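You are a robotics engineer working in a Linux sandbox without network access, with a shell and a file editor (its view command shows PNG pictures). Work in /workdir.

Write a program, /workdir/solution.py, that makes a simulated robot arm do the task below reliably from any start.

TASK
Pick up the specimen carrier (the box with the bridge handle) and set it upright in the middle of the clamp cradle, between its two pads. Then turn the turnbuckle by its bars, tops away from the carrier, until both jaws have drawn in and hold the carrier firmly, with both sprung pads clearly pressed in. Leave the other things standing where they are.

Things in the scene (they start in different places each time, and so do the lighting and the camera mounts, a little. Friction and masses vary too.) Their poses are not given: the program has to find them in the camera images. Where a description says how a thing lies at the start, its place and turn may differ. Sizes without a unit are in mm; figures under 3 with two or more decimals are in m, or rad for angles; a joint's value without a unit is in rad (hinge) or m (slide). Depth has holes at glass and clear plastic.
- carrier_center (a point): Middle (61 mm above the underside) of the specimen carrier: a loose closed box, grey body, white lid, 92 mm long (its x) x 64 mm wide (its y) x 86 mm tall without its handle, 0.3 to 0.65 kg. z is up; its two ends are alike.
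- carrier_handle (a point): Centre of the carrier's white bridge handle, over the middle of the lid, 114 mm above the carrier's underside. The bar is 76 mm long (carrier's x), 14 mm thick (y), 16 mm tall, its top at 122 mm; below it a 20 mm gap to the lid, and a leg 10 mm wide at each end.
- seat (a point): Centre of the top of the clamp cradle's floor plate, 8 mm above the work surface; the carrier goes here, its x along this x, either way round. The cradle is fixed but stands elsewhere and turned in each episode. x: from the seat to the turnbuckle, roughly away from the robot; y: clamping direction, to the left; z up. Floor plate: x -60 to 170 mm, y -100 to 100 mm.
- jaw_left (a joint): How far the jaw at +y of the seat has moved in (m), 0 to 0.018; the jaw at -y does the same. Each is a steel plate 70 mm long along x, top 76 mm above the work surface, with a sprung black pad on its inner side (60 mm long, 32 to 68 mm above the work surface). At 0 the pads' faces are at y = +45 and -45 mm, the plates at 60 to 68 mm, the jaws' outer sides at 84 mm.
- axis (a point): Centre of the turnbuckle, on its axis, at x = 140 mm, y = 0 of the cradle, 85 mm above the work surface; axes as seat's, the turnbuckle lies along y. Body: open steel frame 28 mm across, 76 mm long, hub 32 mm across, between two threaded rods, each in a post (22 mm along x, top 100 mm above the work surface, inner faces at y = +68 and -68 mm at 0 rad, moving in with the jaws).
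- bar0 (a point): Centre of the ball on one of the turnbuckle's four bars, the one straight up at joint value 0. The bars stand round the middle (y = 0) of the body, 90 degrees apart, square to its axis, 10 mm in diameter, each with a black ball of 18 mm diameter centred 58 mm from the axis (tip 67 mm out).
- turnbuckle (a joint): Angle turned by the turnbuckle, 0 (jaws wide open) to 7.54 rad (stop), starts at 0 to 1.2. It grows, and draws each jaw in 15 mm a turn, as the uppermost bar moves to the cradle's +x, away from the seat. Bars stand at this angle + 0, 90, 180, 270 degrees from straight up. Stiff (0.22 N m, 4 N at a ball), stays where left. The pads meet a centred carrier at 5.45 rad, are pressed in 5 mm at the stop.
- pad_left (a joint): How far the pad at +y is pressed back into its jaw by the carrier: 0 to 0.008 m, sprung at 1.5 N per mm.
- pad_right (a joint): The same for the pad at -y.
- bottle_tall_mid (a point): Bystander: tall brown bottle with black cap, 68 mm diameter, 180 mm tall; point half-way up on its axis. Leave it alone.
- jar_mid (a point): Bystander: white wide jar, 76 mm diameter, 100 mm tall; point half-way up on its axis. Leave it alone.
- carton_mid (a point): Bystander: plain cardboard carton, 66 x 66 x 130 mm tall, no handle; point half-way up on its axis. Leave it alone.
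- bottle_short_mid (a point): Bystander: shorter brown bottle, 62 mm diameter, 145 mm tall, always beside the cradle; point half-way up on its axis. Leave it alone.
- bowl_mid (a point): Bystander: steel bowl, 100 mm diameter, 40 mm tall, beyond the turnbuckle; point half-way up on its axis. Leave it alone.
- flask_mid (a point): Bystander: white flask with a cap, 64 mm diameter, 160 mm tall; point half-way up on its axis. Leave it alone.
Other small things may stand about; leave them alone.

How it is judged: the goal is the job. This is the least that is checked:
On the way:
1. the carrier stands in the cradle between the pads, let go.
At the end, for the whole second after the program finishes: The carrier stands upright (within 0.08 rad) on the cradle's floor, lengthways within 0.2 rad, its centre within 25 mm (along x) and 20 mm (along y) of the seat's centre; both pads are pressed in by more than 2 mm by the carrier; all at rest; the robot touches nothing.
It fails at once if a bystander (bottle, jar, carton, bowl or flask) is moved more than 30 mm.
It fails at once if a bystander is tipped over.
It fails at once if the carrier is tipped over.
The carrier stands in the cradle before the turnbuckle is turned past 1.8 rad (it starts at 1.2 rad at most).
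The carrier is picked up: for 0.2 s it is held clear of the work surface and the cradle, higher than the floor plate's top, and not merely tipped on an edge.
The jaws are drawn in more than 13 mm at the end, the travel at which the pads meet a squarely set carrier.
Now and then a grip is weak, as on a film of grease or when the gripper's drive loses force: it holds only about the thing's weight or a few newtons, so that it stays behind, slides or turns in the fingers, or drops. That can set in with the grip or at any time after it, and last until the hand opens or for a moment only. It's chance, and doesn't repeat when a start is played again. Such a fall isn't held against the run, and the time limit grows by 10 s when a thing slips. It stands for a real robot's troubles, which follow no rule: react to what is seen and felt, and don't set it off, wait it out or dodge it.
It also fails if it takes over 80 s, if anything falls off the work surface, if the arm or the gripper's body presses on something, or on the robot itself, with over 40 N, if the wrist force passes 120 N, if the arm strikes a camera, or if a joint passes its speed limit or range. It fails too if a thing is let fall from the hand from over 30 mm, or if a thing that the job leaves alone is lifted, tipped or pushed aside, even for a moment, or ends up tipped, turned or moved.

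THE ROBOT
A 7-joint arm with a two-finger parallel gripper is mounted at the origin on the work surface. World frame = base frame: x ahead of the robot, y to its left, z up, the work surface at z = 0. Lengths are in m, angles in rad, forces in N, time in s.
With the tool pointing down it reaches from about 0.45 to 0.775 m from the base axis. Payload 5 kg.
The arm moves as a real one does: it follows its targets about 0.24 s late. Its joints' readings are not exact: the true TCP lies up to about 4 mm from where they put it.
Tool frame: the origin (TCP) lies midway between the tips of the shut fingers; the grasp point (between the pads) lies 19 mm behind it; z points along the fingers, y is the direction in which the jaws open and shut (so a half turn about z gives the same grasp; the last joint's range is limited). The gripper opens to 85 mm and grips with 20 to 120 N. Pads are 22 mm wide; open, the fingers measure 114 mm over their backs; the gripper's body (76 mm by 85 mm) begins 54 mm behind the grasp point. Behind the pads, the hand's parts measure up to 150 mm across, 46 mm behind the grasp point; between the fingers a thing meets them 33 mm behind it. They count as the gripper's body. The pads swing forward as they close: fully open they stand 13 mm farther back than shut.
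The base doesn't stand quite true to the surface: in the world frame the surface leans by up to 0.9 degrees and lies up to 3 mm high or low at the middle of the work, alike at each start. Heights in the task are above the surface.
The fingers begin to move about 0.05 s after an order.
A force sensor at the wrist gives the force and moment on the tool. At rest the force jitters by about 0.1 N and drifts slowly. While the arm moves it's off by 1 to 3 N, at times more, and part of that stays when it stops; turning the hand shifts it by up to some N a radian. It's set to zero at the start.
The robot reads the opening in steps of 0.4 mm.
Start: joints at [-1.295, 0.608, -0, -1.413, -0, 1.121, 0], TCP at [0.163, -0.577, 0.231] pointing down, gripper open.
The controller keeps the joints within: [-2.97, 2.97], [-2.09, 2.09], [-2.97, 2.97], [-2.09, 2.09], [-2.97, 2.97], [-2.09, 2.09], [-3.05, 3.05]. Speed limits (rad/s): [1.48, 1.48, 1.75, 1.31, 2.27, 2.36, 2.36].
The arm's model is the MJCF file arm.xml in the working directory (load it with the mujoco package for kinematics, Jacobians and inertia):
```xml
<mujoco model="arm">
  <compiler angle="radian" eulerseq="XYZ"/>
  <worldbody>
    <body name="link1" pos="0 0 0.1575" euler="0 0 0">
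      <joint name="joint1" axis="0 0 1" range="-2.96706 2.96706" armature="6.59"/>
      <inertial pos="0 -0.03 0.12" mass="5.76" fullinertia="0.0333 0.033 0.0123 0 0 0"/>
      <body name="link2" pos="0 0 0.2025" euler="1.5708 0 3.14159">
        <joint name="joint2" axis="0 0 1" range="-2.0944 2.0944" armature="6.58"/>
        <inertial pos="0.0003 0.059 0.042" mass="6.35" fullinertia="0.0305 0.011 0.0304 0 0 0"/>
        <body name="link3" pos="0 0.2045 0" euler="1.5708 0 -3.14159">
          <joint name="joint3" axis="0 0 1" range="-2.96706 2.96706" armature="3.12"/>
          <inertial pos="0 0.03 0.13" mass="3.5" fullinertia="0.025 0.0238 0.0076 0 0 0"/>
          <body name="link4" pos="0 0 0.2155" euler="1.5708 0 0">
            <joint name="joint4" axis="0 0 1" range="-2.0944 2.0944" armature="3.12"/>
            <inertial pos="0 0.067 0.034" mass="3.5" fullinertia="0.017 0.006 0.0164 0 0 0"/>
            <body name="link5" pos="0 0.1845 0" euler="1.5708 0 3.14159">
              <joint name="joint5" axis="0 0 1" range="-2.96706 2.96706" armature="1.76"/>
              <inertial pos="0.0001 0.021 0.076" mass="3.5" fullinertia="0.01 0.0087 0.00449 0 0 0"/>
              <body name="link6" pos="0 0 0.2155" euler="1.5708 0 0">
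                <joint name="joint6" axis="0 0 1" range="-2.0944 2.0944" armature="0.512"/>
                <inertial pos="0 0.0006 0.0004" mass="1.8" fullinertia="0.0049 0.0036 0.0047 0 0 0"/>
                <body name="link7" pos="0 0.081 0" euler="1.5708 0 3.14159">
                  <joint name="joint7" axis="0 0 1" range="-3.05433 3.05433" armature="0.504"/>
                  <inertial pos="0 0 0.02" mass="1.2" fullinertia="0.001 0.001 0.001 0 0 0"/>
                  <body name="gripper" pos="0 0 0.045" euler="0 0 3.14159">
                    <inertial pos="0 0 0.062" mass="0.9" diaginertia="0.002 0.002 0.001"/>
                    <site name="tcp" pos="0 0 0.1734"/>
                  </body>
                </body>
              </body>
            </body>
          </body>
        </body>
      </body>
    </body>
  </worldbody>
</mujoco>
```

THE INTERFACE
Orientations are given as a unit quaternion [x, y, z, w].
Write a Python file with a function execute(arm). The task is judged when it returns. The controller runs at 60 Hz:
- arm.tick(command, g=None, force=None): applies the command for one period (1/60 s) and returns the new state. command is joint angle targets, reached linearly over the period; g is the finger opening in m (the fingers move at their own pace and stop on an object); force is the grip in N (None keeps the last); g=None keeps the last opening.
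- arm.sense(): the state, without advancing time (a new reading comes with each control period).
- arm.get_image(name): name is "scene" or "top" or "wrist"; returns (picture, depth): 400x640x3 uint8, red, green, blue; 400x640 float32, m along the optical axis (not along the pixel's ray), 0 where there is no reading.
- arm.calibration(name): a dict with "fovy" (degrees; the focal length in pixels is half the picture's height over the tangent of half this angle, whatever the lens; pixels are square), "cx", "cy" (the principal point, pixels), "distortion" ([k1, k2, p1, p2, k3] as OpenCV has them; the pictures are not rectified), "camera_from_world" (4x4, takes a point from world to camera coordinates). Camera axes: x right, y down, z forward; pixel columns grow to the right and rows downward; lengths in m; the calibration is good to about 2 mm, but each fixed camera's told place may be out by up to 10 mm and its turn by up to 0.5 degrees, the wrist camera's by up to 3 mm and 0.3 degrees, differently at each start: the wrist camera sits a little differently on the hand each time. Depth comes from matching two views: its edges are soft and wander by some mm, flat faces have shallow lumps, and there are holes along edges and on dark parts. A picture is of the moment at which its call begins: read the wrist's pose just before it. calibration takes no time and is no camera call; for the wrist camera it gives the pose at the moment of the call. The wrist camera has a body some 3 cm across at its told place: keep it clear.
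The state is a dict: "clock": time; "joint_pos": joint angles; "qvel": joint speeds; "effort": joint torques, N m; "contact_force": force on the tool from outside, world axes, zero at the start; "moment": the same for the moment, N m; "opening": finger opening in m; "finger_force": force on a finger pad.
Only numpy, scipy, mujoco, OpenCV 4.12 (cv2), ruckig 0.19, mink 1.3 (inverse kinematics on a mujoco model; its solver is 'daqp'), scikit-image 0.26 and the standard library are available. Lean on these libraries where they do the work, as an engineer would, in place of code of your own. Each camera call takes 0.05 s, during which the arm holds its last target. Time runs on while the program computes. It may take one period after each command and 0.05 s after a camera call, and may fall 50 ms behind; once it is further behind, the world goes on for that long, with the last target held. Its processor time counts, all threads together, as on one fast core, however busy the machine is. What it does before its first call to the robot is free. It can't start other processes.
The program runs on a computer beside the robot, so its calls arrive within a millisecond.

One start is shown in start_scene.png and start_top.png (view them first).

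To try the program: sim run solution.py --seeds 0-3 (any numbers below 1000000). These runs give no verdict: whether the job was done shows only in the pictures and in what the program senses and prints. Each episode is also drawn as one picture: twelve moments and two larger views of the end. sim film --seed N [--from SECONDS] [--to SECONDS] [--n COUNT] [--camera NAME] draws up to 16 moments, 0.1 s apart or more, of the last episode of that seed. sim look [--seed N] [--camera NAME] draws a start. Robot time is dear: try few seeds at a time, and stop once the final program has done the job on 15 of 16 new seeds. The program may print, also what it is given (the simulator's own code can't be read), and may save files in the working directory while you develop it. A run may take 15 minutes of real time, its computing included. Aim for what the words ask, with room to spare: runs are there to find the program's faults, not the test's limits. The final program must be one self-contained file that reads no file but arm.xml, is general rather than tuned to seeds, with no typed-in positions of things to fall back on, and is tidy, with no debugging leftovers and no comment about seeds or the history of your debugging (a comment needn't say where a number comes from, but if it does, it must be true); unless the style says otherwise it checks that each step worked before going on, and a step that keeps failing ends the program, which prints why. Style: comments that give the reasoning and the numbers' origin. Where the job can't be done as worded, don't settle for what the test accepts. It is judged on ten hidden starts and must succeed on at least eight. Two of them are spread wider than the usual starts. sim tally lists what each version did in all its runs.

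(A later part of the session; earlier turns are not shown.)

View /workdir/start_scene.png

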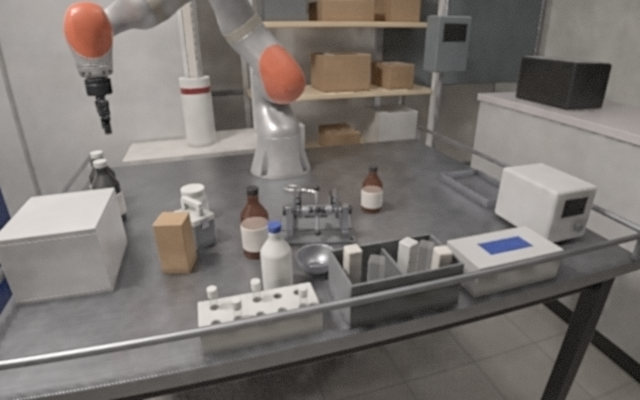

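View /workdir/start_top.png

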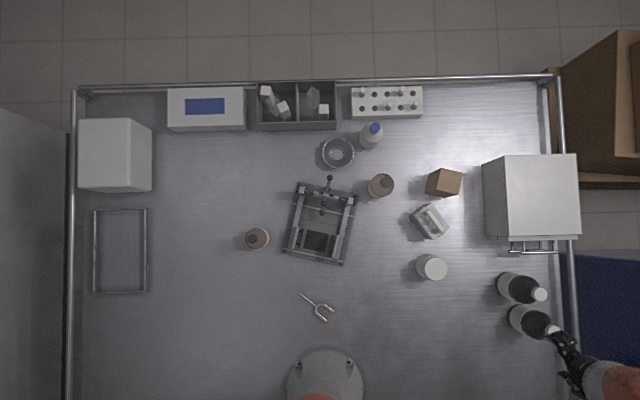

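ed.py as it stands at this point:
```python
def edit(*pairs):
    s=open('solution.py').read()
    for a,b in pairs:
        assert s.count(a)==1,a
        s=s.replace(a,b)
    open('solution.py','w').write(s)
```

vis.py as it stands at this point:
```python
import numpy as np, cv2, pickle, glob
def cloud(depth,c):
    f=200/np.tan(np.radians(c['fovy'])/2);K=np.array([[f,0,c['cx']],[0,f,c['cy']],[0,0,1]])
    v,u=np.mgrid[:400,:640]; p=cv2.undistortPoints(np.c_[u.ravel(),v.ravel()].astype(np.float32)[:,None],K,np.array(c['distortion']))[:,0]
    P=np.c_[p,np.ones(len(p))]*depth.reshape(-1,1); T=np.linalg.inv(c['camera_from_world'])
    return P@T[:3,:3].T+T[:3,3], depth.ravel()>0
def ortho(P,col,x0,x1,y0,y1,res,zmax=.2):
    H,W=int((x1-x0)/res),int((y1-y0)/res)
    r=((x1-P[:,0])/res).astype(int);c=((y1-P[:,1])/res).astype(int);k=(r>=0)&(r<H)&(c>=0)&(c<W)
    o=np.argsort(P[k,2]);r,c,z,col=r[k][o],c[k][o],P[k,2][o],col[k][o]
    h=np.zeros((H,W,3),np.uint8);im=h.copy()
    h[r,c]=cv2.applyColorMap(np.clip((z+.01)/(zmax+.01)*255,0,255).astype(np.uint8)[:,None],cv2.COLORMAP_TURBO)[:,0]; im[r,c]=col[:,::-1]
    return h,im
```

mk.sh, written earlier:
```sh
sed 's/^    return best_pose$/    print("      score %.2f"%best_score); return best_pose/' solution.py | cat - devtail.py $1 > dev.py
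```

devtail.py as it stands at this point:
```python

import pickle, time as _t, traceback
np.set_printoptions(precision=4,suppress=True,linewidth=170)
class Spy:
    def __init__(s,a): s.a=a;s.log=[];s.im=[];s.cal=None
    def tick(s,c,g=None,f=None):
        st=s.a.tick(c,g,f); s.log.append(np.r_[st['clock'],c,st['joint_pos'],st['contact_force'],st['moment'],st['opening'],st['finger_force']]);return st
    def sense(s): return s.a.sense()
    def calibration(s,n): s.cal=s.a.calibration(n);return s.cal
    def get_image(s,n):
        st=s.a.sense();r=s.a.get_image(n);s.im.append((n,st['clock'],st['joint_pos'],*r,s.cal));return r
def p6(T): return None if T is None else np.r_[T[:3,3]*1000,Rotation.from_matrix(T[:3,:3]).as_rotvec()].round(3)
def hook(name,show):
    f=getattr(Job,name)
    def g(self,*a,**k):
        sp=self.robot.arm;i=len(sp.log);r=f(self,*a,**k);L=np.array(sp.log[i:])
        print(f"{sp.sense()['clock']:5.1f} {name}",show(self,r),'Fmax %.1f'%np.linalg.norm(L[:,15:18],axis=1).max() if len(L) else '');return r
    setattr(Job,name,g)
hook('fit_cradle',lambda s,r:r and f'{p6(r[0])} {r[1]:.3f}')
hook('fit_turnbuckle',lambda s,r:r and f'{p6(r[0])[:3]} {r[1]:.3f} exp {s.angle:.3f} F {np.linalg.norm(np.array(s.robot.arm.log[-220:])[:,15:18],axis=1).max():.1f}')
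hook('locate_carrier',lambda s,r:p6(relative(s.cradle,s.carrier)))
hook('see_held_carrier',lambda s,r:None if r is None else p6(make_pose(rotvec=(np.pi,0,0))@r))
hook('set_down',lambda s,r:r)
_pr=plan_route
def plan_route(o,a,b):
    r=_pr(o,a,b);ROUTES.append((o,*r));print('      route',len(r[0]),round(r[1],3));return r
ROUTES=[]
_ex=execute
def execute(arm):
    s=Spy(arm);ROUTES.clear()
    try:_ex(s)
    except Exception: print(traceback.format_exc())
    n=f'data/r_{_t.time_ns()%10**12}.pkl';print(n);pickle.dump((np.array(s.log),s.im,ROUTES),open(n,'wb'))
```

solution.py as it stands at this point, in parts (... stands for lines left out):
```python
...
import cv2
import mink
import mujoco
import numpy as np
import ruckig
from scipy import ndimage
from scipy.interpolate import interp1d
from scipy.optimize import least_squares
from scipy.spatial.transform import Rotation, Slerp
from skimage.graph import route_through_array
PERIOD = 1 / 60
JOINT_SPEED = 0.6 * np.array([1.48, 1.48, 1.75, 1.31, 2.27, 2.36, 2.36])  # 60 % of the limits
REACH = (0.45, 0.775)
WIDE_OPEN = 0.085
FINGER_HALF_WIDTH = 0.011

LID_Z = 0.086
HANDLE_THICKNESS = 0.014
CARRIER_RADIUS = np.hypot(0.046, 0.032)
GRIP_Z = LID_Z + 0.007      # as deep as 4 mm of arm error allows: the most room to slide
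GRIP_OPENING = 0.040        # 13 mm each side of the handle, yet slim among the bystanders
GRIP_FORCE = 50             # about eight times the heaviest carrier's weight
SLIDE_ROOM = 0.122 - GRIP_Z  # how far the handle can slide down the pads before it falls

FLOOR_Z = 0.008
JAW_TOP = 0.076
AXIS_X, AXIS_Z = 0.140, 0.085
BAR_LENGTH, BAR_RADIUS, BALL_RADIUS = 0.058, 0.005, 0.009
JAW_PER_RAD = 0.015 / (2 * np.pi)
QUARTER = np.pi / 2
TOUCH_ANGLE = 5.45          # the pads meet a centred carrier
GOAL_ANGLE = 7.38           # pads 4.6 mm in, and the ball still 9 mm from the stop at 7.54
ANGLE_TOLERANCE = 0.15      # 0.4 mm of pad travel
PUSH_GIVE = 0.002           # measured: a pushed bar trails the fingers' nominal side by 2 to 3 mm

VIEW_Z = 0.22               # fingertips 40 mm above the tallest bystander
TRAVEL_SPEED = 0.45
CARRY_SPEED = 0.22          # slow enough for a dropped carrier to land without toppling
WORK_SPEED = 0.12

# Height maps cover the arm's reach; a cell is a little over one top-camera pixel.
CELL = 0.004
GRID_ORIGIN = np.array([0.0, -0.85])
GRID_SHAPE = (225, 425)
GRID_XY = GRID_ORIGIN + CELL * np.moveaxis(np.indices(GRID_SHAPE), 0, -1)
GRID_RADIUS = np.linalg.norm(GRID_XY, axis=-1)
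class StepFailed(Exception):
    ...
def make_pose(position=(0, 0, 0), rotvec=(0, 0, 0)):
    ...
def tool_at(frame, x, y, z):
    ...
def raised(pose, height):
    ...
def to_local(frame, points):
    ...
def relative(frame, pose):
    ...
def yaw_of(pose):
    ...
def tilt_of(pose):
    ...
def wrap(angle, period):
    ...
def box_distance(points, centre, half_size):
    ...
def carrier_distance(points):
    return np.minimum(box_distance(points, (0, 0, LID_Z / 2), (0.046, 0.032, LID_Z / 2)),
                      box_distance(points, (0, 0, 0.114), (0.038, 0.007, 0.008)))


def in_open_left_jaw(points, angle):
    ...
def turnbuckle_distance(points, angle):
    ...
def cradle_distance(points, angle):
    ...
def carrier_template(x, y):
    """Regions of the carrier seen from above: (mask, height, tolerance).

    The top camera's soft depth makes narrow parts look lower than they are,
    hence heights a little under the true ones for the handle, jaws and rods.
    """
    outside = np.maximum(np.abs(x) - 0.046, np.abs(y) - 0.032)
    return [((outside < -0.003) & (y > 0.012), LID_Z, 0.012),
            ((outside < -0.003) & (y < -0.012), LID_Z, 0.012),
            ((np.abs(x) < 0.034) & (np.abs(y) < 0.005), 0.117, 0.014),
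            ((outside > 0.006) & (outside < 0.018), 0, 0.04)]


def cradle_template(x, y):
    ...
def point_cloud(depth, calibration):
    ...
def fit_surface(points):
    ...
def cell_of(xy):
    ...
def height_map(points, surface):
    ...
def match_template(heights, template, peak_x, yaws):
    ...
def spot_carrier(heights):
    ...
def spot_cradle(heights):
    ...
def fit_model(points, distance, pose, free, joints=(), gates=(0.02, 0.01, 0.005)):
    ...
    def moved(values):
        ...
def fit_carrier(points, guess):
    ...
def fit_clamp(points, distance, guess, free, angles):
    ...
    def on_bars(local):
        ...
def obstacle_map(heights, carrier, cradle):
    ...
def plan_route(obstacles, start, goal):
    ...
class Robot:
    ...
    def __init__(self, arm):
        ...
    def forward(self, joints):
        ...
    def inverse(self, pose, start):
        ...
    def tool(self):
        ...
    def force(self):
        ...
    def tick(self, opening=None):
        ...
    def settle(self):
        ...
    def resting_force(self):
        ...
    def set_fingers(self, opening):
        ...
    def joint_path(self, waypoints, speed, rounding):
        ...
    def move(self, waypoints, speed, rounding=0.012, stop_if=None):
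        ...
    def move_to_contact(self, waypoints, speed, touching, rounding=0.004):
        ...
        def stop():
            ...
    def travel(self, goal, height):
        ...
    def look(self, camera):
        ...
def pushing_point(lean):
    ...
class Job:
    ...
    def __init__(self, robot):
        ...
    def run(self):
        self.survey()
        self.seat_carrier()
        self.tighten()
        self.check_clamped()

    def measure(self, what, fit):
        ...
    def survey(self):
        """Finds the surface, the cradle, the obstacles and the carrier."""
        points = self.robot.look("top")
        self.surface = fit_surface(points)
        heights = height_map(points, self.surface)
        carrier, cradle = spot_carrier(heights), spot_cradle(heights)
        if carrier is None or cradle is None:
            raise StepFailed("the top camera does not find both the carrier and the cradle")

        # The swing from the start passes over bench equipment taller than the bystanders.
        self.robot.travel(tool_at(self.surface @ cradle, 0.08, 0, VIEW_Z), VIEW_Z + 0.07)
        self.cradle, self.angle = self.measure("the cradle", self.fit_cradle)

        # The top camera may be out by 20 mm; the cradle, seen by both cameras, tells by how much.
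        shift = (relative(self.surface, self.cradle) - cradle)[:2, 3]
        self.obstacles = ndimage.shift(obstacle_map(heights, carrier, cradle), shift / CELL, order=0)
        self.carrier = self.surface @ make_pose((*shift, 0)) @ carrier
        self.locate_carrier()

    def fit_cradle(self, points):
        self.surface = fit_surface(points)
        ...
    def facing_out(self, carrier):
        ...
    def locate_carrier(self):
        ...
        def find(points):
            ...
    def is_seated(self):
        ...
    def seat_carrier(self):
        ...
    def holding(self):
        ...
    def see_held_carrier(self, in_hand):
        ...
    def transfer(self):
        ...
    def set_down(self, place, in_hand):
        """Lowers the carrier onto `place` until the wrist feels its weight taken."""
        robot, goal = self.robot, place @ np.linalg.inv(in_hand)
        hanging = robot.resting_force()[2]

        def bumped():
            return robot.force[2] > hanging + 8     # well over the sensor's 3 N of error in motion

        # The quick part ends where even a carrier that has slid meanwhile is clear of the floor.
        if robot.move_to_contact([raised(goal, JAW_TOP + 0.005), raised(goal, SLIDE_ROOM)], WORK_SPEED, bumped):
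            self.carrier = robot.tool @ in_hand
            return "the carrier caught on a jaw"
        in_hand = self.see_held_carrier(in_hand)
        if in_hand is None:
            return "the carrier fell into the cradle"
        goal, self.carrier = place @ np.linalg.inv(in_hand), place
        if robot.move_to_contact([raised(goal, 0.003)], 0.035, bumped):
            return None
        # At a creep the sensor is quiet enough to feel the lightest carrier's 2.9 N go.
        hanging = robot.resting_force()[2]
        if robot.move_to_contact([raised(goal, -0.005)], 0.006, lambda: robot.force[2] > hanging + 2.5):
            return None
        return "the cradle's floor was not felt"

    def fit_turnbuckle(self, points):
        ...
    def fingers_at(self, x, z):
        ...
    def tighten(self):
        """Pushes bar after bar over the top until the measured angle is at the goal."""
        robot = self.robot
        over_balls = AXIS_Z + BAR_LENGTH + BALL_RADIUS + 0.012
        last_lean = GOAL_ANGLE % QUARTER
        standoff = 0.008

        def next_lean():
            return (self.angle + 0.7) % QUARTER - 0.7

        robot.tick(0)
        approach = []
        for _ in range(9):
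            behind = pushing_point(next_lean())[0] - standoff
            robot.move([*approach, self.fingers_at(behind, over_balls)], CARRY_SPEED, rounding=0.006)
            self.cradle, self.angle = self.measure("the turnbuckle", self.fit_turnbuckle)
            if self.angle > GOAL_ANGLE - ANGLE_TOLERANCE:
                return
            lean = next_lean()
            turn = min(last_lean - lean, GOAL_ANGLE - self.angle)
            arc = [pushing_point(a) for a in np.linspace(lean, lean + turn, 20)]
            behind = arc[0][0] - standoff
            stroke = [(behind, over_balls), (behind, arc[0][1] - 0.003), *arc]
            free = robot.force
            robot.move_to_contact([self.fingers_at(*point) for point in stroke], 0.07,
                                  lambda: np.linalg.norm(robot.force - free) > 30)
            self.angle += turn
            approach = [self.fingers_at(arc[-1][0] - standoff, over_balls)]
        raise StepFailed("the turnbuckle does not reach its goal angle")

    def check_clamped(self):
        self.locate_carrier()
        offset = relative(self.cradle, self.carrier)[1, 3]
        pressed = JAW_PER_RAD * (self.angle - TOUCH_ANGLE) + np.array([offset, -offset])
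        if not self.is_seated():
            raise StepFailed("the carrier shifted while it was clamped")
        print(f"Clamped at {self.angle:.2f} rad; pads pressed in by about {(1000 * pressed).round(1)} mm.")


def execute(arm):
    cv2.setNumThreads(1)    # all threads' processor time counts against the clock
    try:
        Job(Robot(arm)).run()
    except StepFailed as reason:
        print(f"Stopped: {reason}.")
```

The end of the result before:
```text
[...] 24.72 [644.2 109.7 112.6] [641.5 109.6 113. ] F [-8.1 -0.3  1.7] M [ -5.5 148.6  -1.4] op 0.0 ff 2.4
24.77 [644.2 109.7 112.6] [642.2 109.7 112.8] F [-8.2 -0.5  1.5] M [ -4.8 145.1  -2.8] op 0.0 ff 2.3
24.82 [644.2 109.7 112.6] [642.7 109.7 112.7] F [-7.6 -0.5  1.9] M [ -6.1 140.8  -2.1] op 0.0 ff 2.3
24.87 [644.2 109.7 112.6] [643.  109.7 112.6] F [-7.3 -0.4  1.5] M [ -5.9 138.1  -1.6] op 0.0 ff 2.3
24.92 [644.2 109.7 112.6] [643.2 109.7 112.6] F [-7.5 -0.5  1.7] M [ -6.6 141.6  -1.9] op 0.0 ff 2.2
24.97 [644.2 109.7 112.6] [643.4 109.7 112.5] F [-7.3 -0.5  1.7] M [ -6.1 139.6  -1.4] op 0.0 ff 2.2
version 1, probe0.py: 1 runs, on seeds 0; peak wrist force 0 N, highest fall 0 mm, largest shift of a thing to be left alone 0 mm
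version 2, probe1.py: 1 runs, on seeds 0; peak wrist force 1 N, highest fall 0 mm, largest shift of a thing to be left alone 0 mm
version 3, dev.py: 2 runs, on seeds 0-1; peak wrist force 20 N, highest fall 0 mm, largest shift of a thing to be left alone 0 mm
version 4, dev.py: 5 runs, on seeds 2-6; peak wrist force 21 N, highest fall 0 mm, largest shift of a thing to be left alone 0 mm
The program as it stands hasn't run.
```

```bash
cd /workdir; python - <<'E'
from ed import edit
s=open('solution.py').read()
old=s[s.index("    def check_clamped"):s.index("def execute")]
edit(
("GRIP_FORCE = 50             # about eight times the heaviest carrier's weight","GRIP_FORCE = 40             # six times the greatest weight, yet in a bump the pads give way"),
("raised(goal, 0.003)], 0.035","raised(goal, 0.003)], 0.03"),
("-0.005)], 0.006, lambda","-0.005)], 0.004, lambda"),
("standoff = 0.008","standoff = 0.010"),
("""            return (self.angle + 0.7) % QUARTER - 0.7
""","""            \"\"\"Lean of the bar to push; further back than 0.65 a level push has too little lever.\"\"\"
            return (self.angle + 0.65) % QUARTER - 0.65
"""),
("""            turn = min(last_lean - lean, GOAL_ANGLE - self.angle)
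            arc = [pushing_point(a) for a in np.linspace(lean, lean + turn, 20)]
            behind = arc[0][0] - standoff
            stroke = [(behind, over_balls), (behind, arc[0][1] - 0.003), *arc]
            free = robot.force
""","""            turns = np.linspace(0, min(last_lean - lean, GOAL_ANGLE - self.angle), 20)
            arc = np.array([pushing_point(lean + turn) for turn in turns])
            behind = arc[0, 0] - standoff
            # The run-in comes from below, so that the fingers are already rising as they touch.
            stroke = [(behind, over_balls), (behind, arc[0, 1] - standoff), *arc]
            free = robot.force
            # A normal stroke was measured to need under 25 N; more means a jam or the stop.
"""),
("- free) > 30)","- free) > 35)"),
("""            self.angle += turn
            approach = [self.fingers_at(arc[-1][0] - standoff, over_balls)]
""","""            reached = relative(self.cradle, robot.tool)[0, 3]
            self.angle += np.interp(reached, arc[:, 0], turns)
            approach = [self.fingers_at(reached - standoff, over_balls)]
"""),
("""        self.tighten()
        self.check_clamped()
""","""        self.clamp()
"""),
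(old,'''    def fit_jaws(self, points):
        """Travel of the jaws, from the tops of their plates (centred at y = +-64 mm when open)."""
        x, y, z = to_local(self.cradle, points).T
        on_top = (np.abs(x) < 0.03) & (np.abs(z - JAW_TOP) < 0.004)
        plates = [side[on_top & (side > 0.039) & (side < 0.072)] for side in (y, -y)]
        if min(map(len, plates)) < 50:
            return None
        return 0.064 - np.mean([np.median(plate) for plate in plates])

    def clamp(self):
        """Tightens, then checks the carrier and the jaws from above, the hand clear of both."""
        for _ in range(2):
            self.tighten()
            self.locate_carrier()
            if not self.is_seated():
                raise StepFailed("the carrier shifted while it was clamped")
            # The bars give the angle only within a quarter turn; the jaws, which move
            # 3.75 mm in each, show whether the quarters were counted right.
            travel = self.measure("the jaws", self.fit_jaws)
            missing = round((self.angle - travel / JAW_PER_RAD) / QUARTER)
            if missing <= 0:
                offset = relative(self.cradle, self.carrier)[1, 3]
                left, right = 1000 * (JAW_PER_RAD * (self.angle - TOUCH_ANGLE) + np.array([offset, -offset]))
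                print(f"Clamped: turnbuckle at {self.angle:.2f} rad, jaws seen {1000 * travel:.1f} mm in, "
                      f"pads pressed in by an estimated {left:.1f} and {right:.1f} mm.")
                return
            self.angle -= missing * QUARTER
        raise StepFailed("the jaws do not draw in far enough")


'''))
E
cat > t2.py <<'E'
from solution import *
import pickle,glob,os
for f in sorted(glob.glob('data/r_*'),key=os.path.getmtime):
    L,im,_=pickle.load(open(f,'rb'));j=Job(None);j.cradle,a=j.fit_cradle(point_cloud(*im[1][4:]))
    print(f,round(a*JAW_PER_RAD,4),j.fit_jaws(point_cloud(*im[-8][4:])),j.fit_jaws(point_cloud(*im[-1][4:])))
E
python t2.py
cat > drop.py <<'E'

# recovery test: lets go once, DELAY seconds after the first firm grip
_tick=Spy.tick
def _t2(s,c,g=None,f=None):
    st=s.a.sense();t=st['clock']
    if g is not None: s.g=g
    if not hasattr(s,'t0') and st['finger_force']>30: s.t0=t+DELAY
    if hasattr(s,'t0') and t>s.t0: g=0.022 if t<s.t0+.2 else s.g
    return _tick(s,c,g,f)
Spy.tick=_t2
E
for p in "4 2.2" "3 4.7" "5 2.9"; do set -- $p; sh mk.sh drop.py; echo "DELAY=$2" >> dev.py; sim run dev.py --seeds $1 | grep -v score; done
```

```text
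data/r_514367671672.pkl 0.0009 0.002090269145652704 0.01872343255279354
data/r_516771361145.pkl 0.0009 0.002195439957175617 0.01861561482718249
data/r_665299685337.pkl 0.0017 0.0028068683584476437 0.01874855952191353
data/r_666684480136.pkl 0.0003 0.0007382553920632362 0.01844056653547184
data/r_668366742911.pkl 0.002 0.003440404688614049 0.018742829249894732
data/r_669518683430.pkl 0.0007 0.001715860696543156 0.018790149269877356
data/r_726129264831.pkl 0.0009 0.0025497884834394385 0.01876427019831403
seed 4: ran (13.07 s, 0.5 s of it while the program computed)
  peaks (forces smoothed over 0.04 s; joint_speed as a share of its limit): {'wrist_N': 5.22, 'joint_speed': 0.54}
  printed:
      3.2 fit_cradle [492.307 -10.995  -0.893   0.002   0.018  -0.301] 0.845 
      4.7 locate_carrier [ 204.092 -201.107   -0.264    0.004    0.001   -0.919] Fmax 5.5
          route 14 0.217
      7.3 see_held_carrier [  0.48   -1.019 -93.238   0.004  -0.007   0.001] 
      9.3 see_held_carrier None 
    Stopped: the wrist camera does not find the carrier standing upright.
    data/r_499617644148.pkl
seed 4 drawn, picture: /workdir/pics/film_10_4.png
1 run
seed 3: ran (17.12 s, 0.38 s of it while the program computed)
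  peaks (forces smoothed over 0.04 s; joint_speed as a share of its limit): {'wrist_N': 6.69, 'joint_speed': 0.56}
  printed:
      3.2 fit_cradle [429.239  55.28    1.9     0.007   0.017   0.054] 0.117 
      5.2 locate_carrier [  88.159 -382.829    0.096    0.004   -0.001   -1.566] Fmax 4.6
          route 20 0.168
      7.8 see_held_carrier [  0.57   -1.254 -92.333   0.005  -0.004   0.013] 
     11.5 see_held_carrier [  0.341  -1.255 -92.152   0.007  -0.001   0.018] 
     13.4 see_held_carrier None 
     13.4 set_down the carrier fell into the cradle Fmax 5.8
    Stopped: the wrist camera does not find the carrier standing upright.
    data/r_525607825752.pkl
seed 3 drawn, picture: /workdir/pics/film_11_3.png
1 run
seed 5: ran (14.64 s, 0.57 s of it while the program computed)
  peaks (forces smoothed over 0.04 s; joint_speed as a share of its limit): {'wrist_N': 5.88, 'joint_speed': 0.6}
  printed:
      3.5 fit_cradle [417.886 100.306   0.73    0.005   0.014   0.206] 0.283 
      5.8 locate_carrier [  19.712 -410.272   -1.388    0.007    0.003    0.914] Fmax 3.9
          route 21 0.171
      8.4 see_held_carrier [  1.605  -1.962 -92.425   0.006  -0.002   0.006] 
     11.1 see_held_carrier None 
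    Stopped: the wrist camera does not find the carrier standing upright.
    data/r_545160711745.pkl
seed 5 drawn, picture: /workdir/pics/film_12_5.png
1 run
```

```bash
cd /workdir; python - <<'E'
import pickle,cv2,numpy as np
from vis import cloud
R=[]
for f in ('499617644148','525607825752','545160711745'):
    L,im,_=pickle.load(open(f'data/r_{f}.pkl','rb'));n,t,q,rgb,dep,c=im[-1]
    P,k=cloud(dep,c); h=cv2.applyColorMap(np.clip((P[:,2]+.01)/.18*255,0,255).astype(np.uint8).reshape(400,640),cv2.COLORMAP_TURBO);h[dep==0]=0
    R.append(np.hstack([rgb[...,::-1],h]))
cv2.imwrite('pics/m.png',np.vstack(R))
E
sim film --seed 3 --from 11.4 --to 12.9 --n 16 --camera wrist; sim film --seed 5 --from 10.2 --to 11.7 --n 16
```

View /workdir/pics/m.png

```text
picture: /workdir/pics/part_0_3.png
picture: /workdir/pics/part_1_5.png
```

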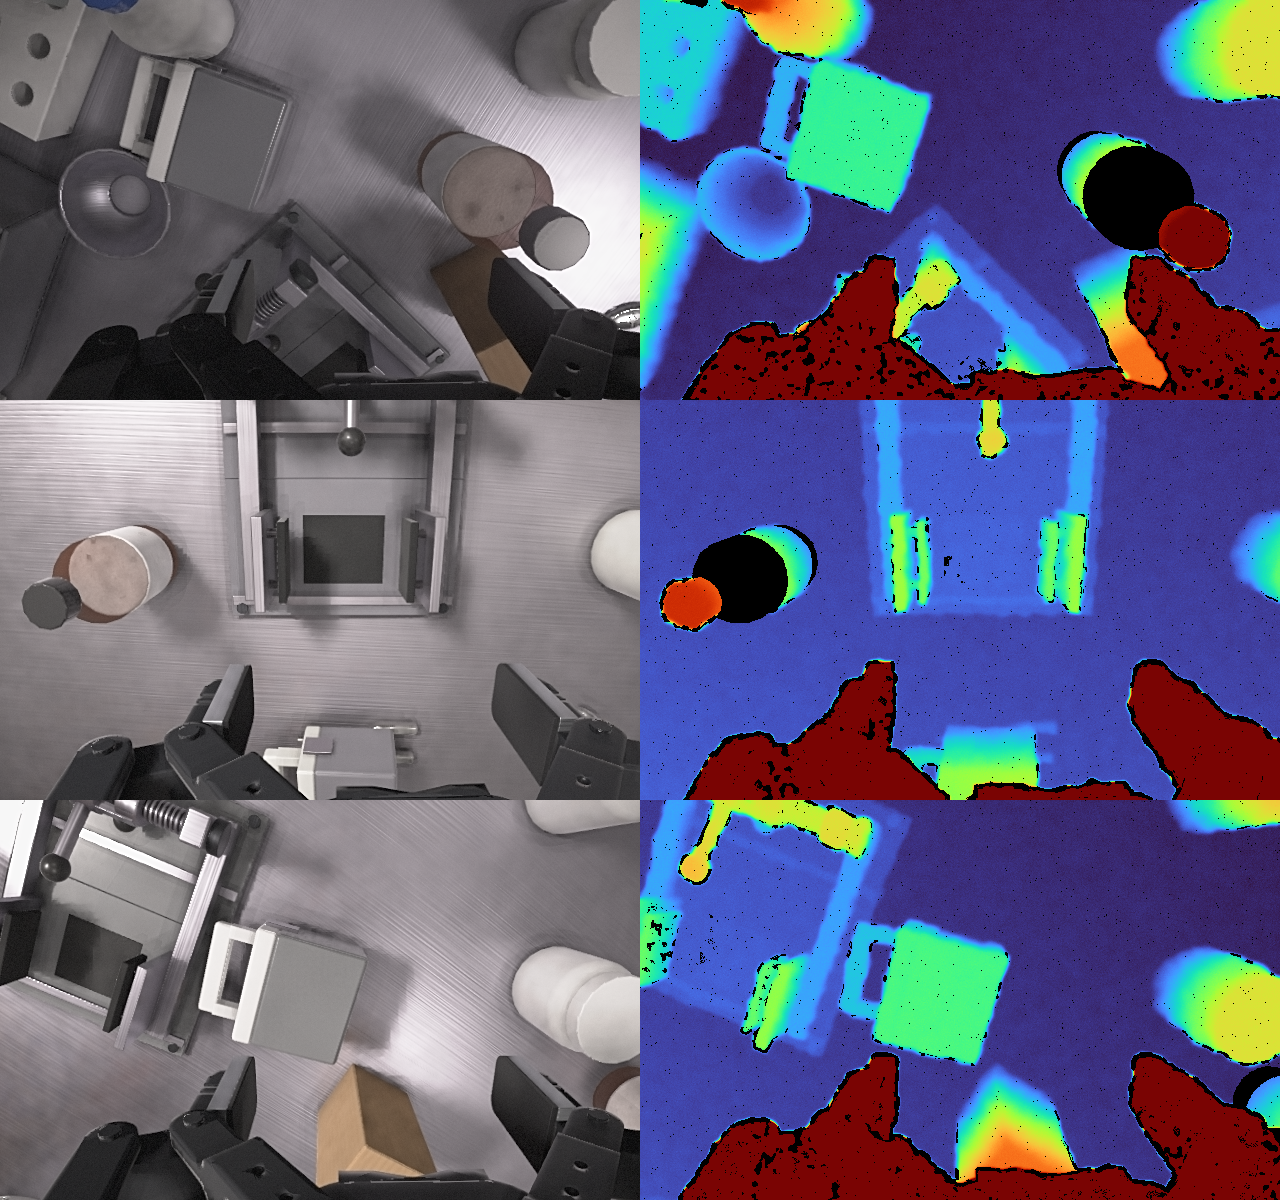

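View /workdir/pics/part_0_3.png

View /workdir/pics/part_1_5.png

```bash
cd /workdir; sim tally; sed -n '/^def obstacle_map/,/^# ---/p;/def seat_carrier/,/def fit_turnbuckle/p' solution.py
```

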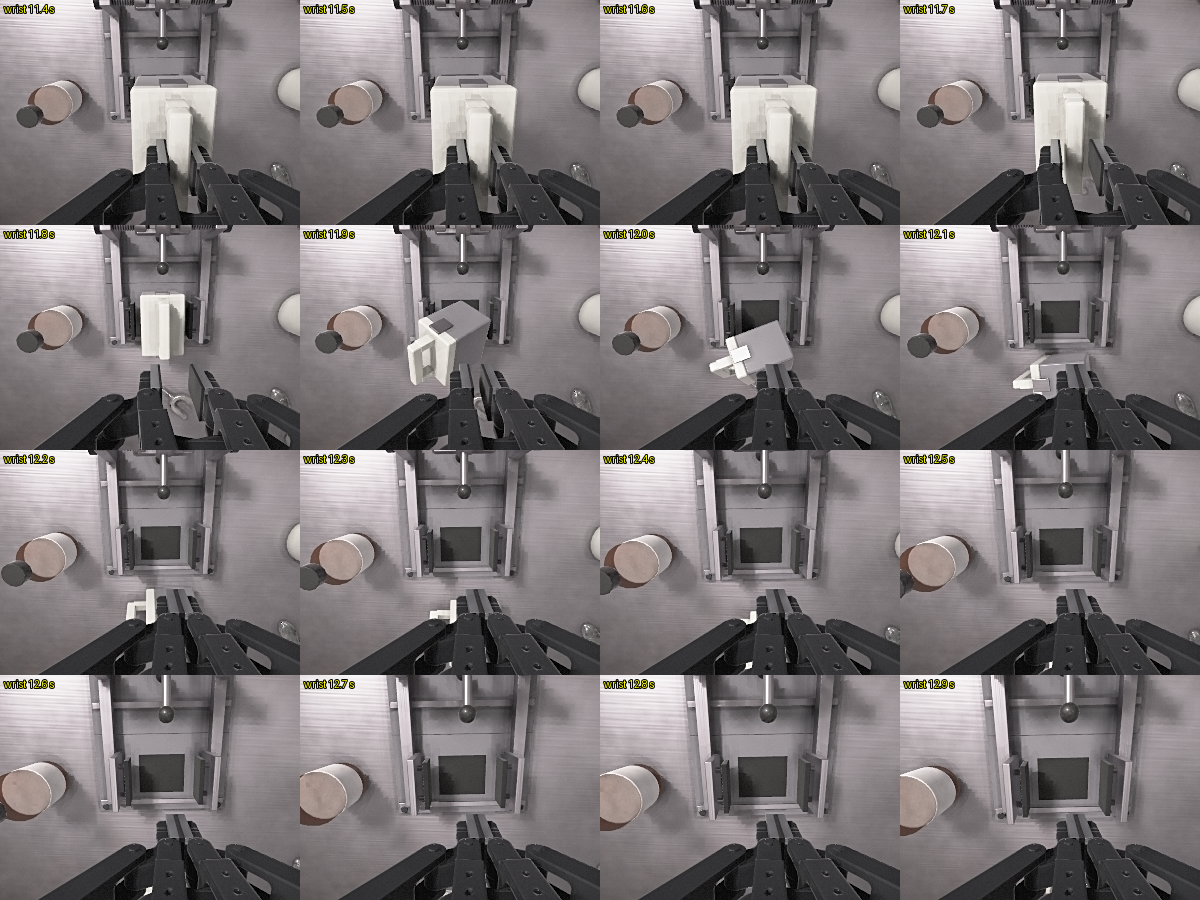

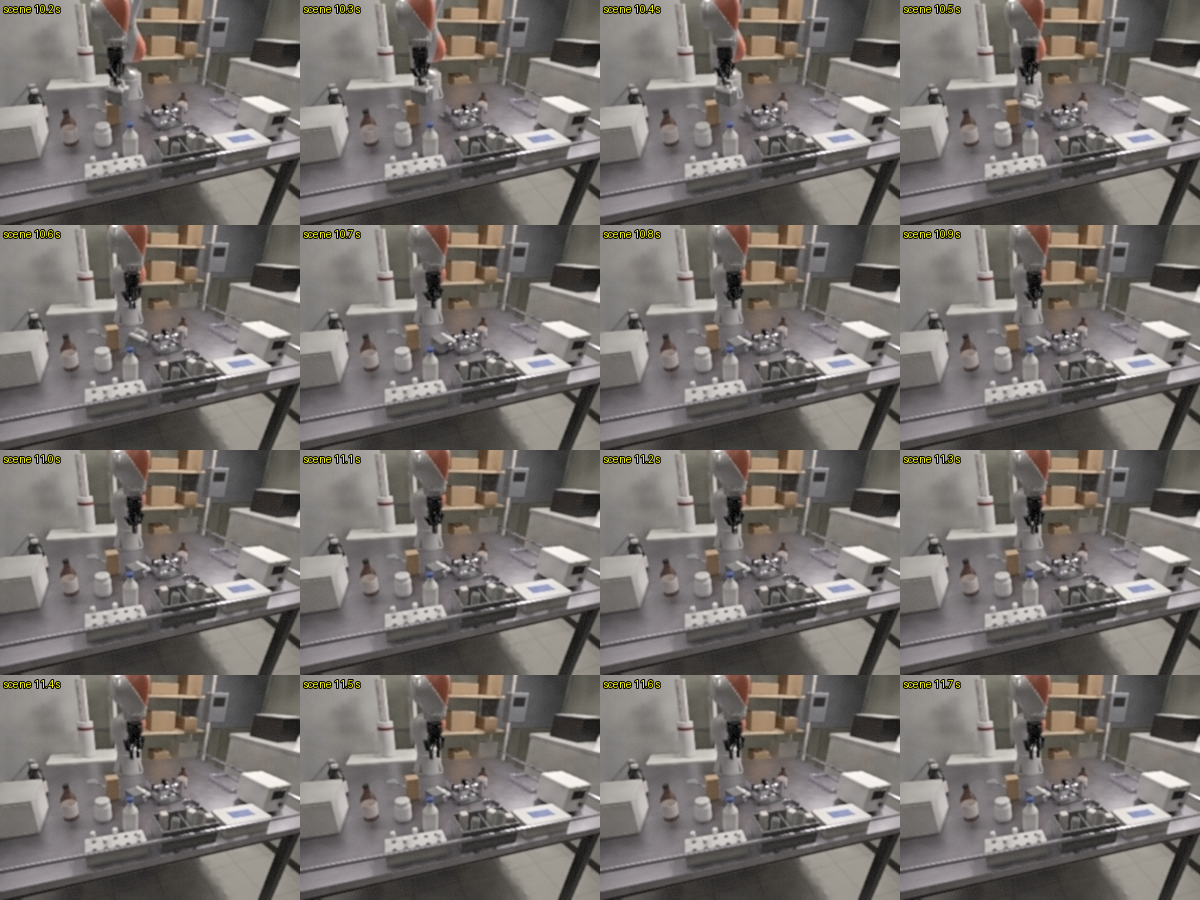

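```text
version 1, probe0.py: 1 runs, on seeds 0; peak wrist force 0 N, highest fall 0 mm, largest shift of a thing to be left alone 0 mm
version 2, probe1.py: 1 runs, on seeds 0; peak wrist force 1 N, highest fall 0 mm, largest shift of a thing to be left alone 0 mm
version 3, dev.py: 2 runs, on seeds 0-1; peak wrist force 20 N, highest fall 0 mm, largest shift of a thing to be left alone 0 mm
version 4, dev.py: 5 runs, on seeds 2-6; peak wrist force 21 N, highest fall 0 mm, largest shift of a thing to be left alone 0 mm
version 5, dev.py: 1 runs, on seeds 4; peak wrist force 5 N, highest fall 175 mm, largest shift of a thing to be left alone 14 mm
version 6, dev.py: 1 runs, on seeds 3; peak wrist force 7 N, highest fall 114 mm, largest shift of a thing to be left alone 62 mm
version 7, dev.py: 1 runs, on seeds 5; peak wrist force 6 N, highest fall 128 mm, largest shift of a thing to be left alone 0 mm
The program as it stands hasn't run.
def obstacle_map(heights, carrier, cradle):
    """Heights of all but the carrier and the jaws (poses as found in this same map)."""
    heights = heights.copy()
    for pose, half_size in ((carrier, (0.046, 0.032)), (cradle, (0.035, 0.084))):
        beyond = np.abs((GRID_XY - pose[:2, 3]) @ pose[:2, :2]) - half_size
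        heights[beyond.max(axis=-1) < 0.014] = 0    # with their soft depth edges
    # A glass bottle is a hole round its cap, so holes (but not single dropouts)
    # count as tall as the tallest thing within a bottle's radius.
    holes = ndimage.binary_opening(np.isnan(heights), np.ones((2, 2)))
    heights = np.nan_to_num(heights)
    return np.where(holes, ndimage.maximum_filter(heights, 2 * round(0.034 / CELL) + 1), heights)


def plan_route(obstacles, start, goal):
    """Route (xy on the surface) for the carrier, and the height to carry its underside at.

    It goes round things where there is room, so that a carrier that slips
    falls on bare bench, and high enough to clear whatever it has to cross.
    """
    clearance = CELL * ndimage.distance_transform_edt(obstacles < 0.04)
    cost = 1 + 100 * np.clip(1 - clearance / (CARRIER_RADIUS + 0.04), 0, 1) ** 2
    cost += 1000 * np.abs(GRID_RADIUS - np.clip(GRID_RADIUS, REACH[0], REACH[1] - 0.04))
    cells, _ = route_through_array(cost, cell_of(start), cell_of(goal))
    route = np.vstack([start, GRID_XY[tuple(np.transpose(cells))][5:-5:5], goal])
    # 20 mm beyond the carrier's corners covers the map's error and the rounding of the route.
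    swept = np.any([np.linalg.norm(GRID_XY - xy, axis=-1) < CARRIER_RADIUS + 0.02 for xy in route], axis=0)
    return route, max(obstacles[swept].max(), JAW_TOP) + SLIDE_ROOM + 0.005


# -------------------------------------------------------------------- motion
    def seat_carrier(self):
        for _ in range(5):
            trouble = self.transfer()
            self.robot.set_fingers(GRIP_OPENING)
            self.locate_carrier()
            if self.is_seated():
                return
            print(f"Not seated yet: {trouble or 'the carrier stands askew'}.")
        raise StepFailed("the carrier is not in the cradle after five tries")

    def holding(self):
        return abs(self.robot.state["opening"] - HANDLE_THICKNESS) < 0.005

    def see_held_carrier(self, in_hand):
        """Measures the carrier's pose in the tool frame anew; None if it is gone."""
        self.carrier = self.robot.tool @ in_hand
        if not self.holding():
            return None
        points = self.robot.look("wrist")
        local = to_local(self.robot.tool, points)
        points = points[(local[:, 0] > FINGER_HALF_WIDTH + 0.004) & (local[:, 2] > -0.04)]
        # It can slide down the pads by up to 30 mm before it falls.
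        for slide in (0, 0.012, 0.024):
            seen = fit_carrier(points, raised(self.carrier, -slide))
            if seen is not None:
                self.carrier = seen
                return relative(self.robot.tool, seen)
        return None

    def transfer(self):
        """One try at moving the carrier to the seat; returns what went wrong, if anything."""
        robot, start = self.robot, self.carrier
        seat = self.cradle @ make_pose((0, 0, FLOOR_Z))
        on_surface = [relative(self.surface, pose) for pose in (start, seat)]
        route, height = plan_route(self.obstacles, *(pose[:2, 3] for pose in on_surface))
        yaws = np.linspace(*np.unwrap([yaw_of(pose) for pose in on_surface]), len(route))

        grasp = tool_at(start, 0, 0, GRIP_Z)
        robot.tick(GRIP_OPENING)
        robot.move([raised(grasp, 0.07), grasp], CARRY_SPEED)
        robot.set_fingers(0)
        if not self.holding():
            return "the fingers missed the handle"

        # A grip that is weak from the start shows in a short lift, where a slip does no harm.
        robot.move([raised(grasp, 0.015)], WORK_SPEED)
        expected = relative(grasp, start)
        in_hand = self.see_held_carrier(expected)
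        if in_hand is None or np.linalg.norm((in_hand - expected)[:3, 3]) > 0.008:
            robot.move([grasp], WORK_SPEED / 4)
            return "the carrier slid as it was lifted"
        # The fingers centre the handle, so its seen offset is the wrist camera's own.
        self.finger_y = (in_hand @ (0, 0, 0.114, 1))[1]

        waypoints = [self.surface @ make_pose((*xy, height), (0, 0, yaw)) @ in_hand
                     for xy, yaw in zip(route, yaws)]
        robot.move(waypoints, CARRY_SPEED, stop_if=lambda: not self.holding())
        in_hand = self.see_held_carrier(in_hand)
        if in_hand is None:
            return "the carrier fell on the way"
        return self.set_down(seat, in_hand)

    def set_down(self, place, in_hand):
        """Lowers the carrier onto `place` until the wrist feels its weight taken."""
        robot, goal = self.robot, place @ np.linalg.inv(in_hand)
        hanging = robot.resting_force()[2]

        def bumped():
            return robot.force[2] > hanging + 8     # well over the sensor's 3 N of error in motion

        # The quick part ends where even a carrier that has slid meanwhile is clear of the floor.
        if robot.move_to_contact([raised(goal, JAW_TOP + 0.005), raised(goal, SLIDE_ROOM)], WORK_SPEED, bumped):
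            self.carrier = robot.tool @ in_hand
            return "the carrier caught on a jaw"
        in_hand = self.see_held_carrier(in_hand)
        if in_hand is None:
            return "the carrier fell into the cradle"
        goal, self.carrier = place @ np.linalg.inv(in_hand), place
        if robot.move_to_contact([raised(goal, 0.003)], 0.03, bumped):
            return None
        # At a creep the sensor is quiet enough to feel the lightest carrier's 2.9 N go.
        hanging = robot.resting_force()[2]
        if robot.move_to_contact([raised(goal, -0.005)], 0.004, lambda: robot.force[2] > hanging + 2.5):
            return None
        return "the cradle's floor was not felt"

    def fit_turnbuckle(self, points):
```

```bash
cd /workdir; python - <<'E'
from ed import edit
s=open('solution.py').read()
edit(
(s[s.index("def obstacle_map"):s.index("# -------------------------------------------------------------------- motion")],
'''def footprint(pose, half_size, margin):
    """Cells within `margin` of a rectangle centred on a pose on the surface."""
    beyond = np.maximum(np.abs((GRID_XY - pose[:2, 3]) @ pose[:2, :2]) - half_size, 0)
    return np.hypot(beyond[..., 0], beyond[..., 1]) < margin


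def obstacle_map(heights, carrier, cradle):
    """Heights of everything but the carrier (poses as found in this same map)."""
    heights = heights.copy()
    # The margin takes in the soft depth edges. The thin jaws look too low, so they are drawn in.
    heights[footprint(carrier, CARRIER_HALF_SIZE, 0.016)] = 0
    heights[footprint(cradle, (0.035, 0.068), 0.005)] = JAW_TOP
    # A glass bottle is a hole round its cap, so holes (but not single dropouts)
    # count as tall as the tallest thing within a bottle's radius.
    holes = ndimage.binary_opening(np.isnan(heights), np.ones((2, 2)))
    heights = np.nan_to_num(heights)
    return np.where(holes, ndimage.maximum_filter(heights, 2 * round(0.034 / CELL) + 1), heights)


def plan_route(obstacles, start, goal):
    """Poses of the carrier, in the surface's frame, from above `start` to above `goal`.

    In trial drops from over 0.1 m the carrier bounced and toppled. So the route
    keeps away from tall things and is no higher than what it crosses requires.
    """
    clearance = CELL * ndimage.distance_transform_edt(obstacles <= JAW_TOP)
    cost = 1 + 100 * np.clip(1 - clearance / (np.hypot(*CARRIER_HALF_SIZE) + 0.04), 0, 1) ** 2
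    cost += 1000 * np.abs(GRID_RADIUS - np.clip(GRID_RADIUS, REACH[0], REACH[1] - 0.04))
    cells, _ = route_through_array(cost, cell_of(start[:2, 3]), cell_of(goal[:2, 3]))
    route = np.vstack([start[:2, 3], GRID_XY[tuple(np.transpose(cells))][3:-3:3], goal[:2, 3]])
    yaws = np.linspace(*np.unwrap([yaw_of(start), yaw_of(goal)]), len(route))
    poses = [make_pose((*xy, 0), (0, 0, yaw)) for xy, yaw in zip(route, yaws)]

    # 25 mm all round covers the map's error and the corners that the lagging arm cuts.
    # The hand, 76 by 150 mm, is counted from 30 mm above the fingertips.
    needed = [max(obstacles[footprint(pose, CARRIER_HALF_SIZE, 0.025)].max(),
                  obstacles[footprint(pose, (0.038, 0.075), 0.025)].max() - GRIP_Z - 0.03)
              for pose in poses]
    needed = ndimage.maximum_filter1d(needed, 3)    # height changes only where both ends are clear
    # One rise and one descent, with room for a carrier that has slid down the pads.
    heights = np.minimum(np.maximum.accumulate(needed), np.maximum.accumulate(needed[::-1])[::-1])
    return [raised(pose, height + SLIDE_ROOM) for pose, height in zip(poses, heights)]


'''),
("CARRIER_RADIUS = np.hypot(0.046, 0.032)","CARRIER_HALF_SIZE = (0.046, 0.032)"),
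("(0.046, 0.032, LID_Z / 2)","(*CARRIER_HALF_SIZE, LID_Z / 2)"),
("np.abs(x) - 0.046, np.abs(y) - 0.032","np.abs(x) - CARRIER_HALF_SIZE[0], np.abs(y) - CARRIER_HALF_SIZE[1]"),
("# slow enough for a dropped carrier to land without toppling","# reached at under 0.1 g, which adds little load to the grip"),
("""        on_surface = [relative(self.surface, pose) for pose in (start, seat)]
        route, height = plan_route(self.obstacles, *(pose[:2, 3] for pose in on_surface))
        yaws = np.linspace(*np.unwrap([yaw_of(pose) for pose in on_surface]), len(route))
""","""        route = plan_route(self.obstacles, relative(self.surface, start), relative(self.surface, seat))
"""),
("""        waypoints = [self.surface @ make_pose((*xy, height), (0, 0, yaw)) @ in_hand
                     for xy, yaw in zip(route, yaws)]
""","""        waypoints = [self.surface @ pose @ np.linalg.inv(in_hand) for pose in route]
"""),
("""the cradle, seen by both cameras, tells by how much.
        shift = (relative(self.surface, self.cradle) - cradle)[:2, 3]
""","""the hub, seen by both cameras, tells by how much.
        shift = (relative(self.surface, self.cradle) - cradle)[:2] @ (AXIS_X, 0, 0, 1)
"""),
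("""        def bumped():
            return robot.force[2] > hanging + 8     # well over the sensor's 3 N of error in motion
""","""        def upset():
            # 8 N is well over the sensor's 3 N of error in motion.
            return robot.force[2] > hanging + 8 or not self.holding()
"""),
("""        if robot.move_to_contact([raised(goal, JAW_TOP + 0.005), raised(goal, SLIDE_ROOM)], WORK_SPEED, bumped):""",
 """        if robot.move_to_contact([raised(goal, JAW_TOP + 0.005), raised(goal, SLIDE_ROOM)], WORK_SPEED, upset):"""),
('"the carrier caught on a jaw"','"the carrier caught on a jaw or fell as it was lowered"'),
("0.03, bumped","0.03, upset"),
("        return 0.064 - np.mean([np.median(plate) for plate in plates])","        # Compared with the bars' angle, the plates' soft depth was measured to lie 1 mm too far in.\n        return 0.064 - np.mean([np.median(plate) for plate in plates]) - 0.001"),
)
d=open('devtail.py').read()
d=d.replace("ROUTES.append((o,*r));print('      route',len(r[0]),round(r[1],3))","P=np.array(r)[:,:3,3];ROUTES.append((o,P[:,:2],P[:,2].max()));print('      route',(P[::2,2]*1000).astype(int))")
open('devtail.py','w').write(d)
E
for p in "2 1.7" "6 0.45" "3 6.0"; do set -- $p; sh mk.sh drop.py; echo "DELAY=$2" >> dev.py; sim run dev.py --seeds $1 | grep -v score; done; sim tally | tail -4
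```

```text
seed 2: ran (12.86 s, 0.68 s of it while the program computed)
  peaks (forces smoothed over 0.04 s; joint_speed as a share of its limit): {'wrist_N': 5.94, 'joint_speed': 0.53}
  printed:
      3.4 fit_cradle [462.699 114.21    0.987  -0.001   0.016  -0.289] 0.727 
      5.2 locate_carrier [ 182.141 -263.552   -1.167   -0.       0.003   -1.051] Fmax 4.7
          route [ 88  88  88  88  88  88 105 105 105 105 105 105 105]
      7.9 see_held_carrier [ -0.057  -1.592 -92.661   0.005  -0.001   0.006] 
      9.3 see_held_carrier None 
    Stopped: the wrist camera does not find the carrier standing upright.
    data/r_527220020451.pkl
seed 2 drawn, picture: /workdir/pics/film_13_2.png
1 run
seed 6: stopped at 8.89 s: the force at the wrist passed 120 N (8.89 s, 0.37 s of it while the program computed)
  peaks (forces smoothed over 0.04 s; joint_speed as a share of its limit): {'wrist_N': 128.38, 'joint_speed': 0.6}
  printed:
      3.4 fit_cradle [473.708  99.182   5.321   0.005   0.016   0.05 ] 0.383 
      5.4 locate_carrier [  41.09  -192.338    0.127    0.001    0.006    0.966] Fmax 3.5
          route [ 45  50 105 105 105 105 105 105]
      8.2 see_held_carrier [   1.522   -1.748 -105.969    0.007   -0.01     0.027] 
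seed 6 drawn, picture: /workdir/pics/film_14_6.png
1 run
seed 3: ran (16.59 s, 0.47 s of it while the program computed)
  peaks (forces smoothed over 0.04 s; joint_speed as a share of its limit): {'wrist_N': 6.67, 'joint_speed': 0.56}
  printed:
      3.2 fit_cradle [429.347  55.225   1.846   0.007   0.016   0.054] 0.113 
      5.2 locate_carrier [  88.227 -382.824    0.109    0.006   -0.001   -1.57 ] Fmax 4.7
          route [ 88 134 134 162 162 162 162 161 149 115 115 115 115 115 115 115]
      7.9 see_held_carrier [  0.623  -1.578 -92.361   0.003  -0.006   0.016] 
     11.6 see_held_carrier [  0.511  -1.086 -92.304   0.006  -0.006   0.012] 
     13.1 see_held_carrier None 
     13.1 set_down the carrier fell into the cradle Fmax 6.8
     15.3 locate_carrier [-24.184  -2.953   8.561  -0.     -0.      0.015] Fmax 4.4
    Not seated yet: the carrier fell into the cradle.
          route [105 105]
    Stopped: the point [0.407 0.05  0.104] is out of reach.
    data/r_562176872726.pkl
seed 3 drawn, picture: /workdir/pics/film_15_3.png
1 run
version 8, dev.py: 1 runs, on seeds 2; peak wrist force 6 N, highest fall 52 mm, largest shift of a thing to be left alone 0 mm
version 9, dev.py: 1 runs, on seeds 6; peak wrist force 128 N, highest fall 1 mm, largest shift of a thing to be left alone 0 mm
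version 10, dev.py: 1 runs, on seeds 3; peak wrist force 7 N, highest fall 10 mm, largest shift of a thing to be left alone 0 mm
The program as it stands hasn't run.
```

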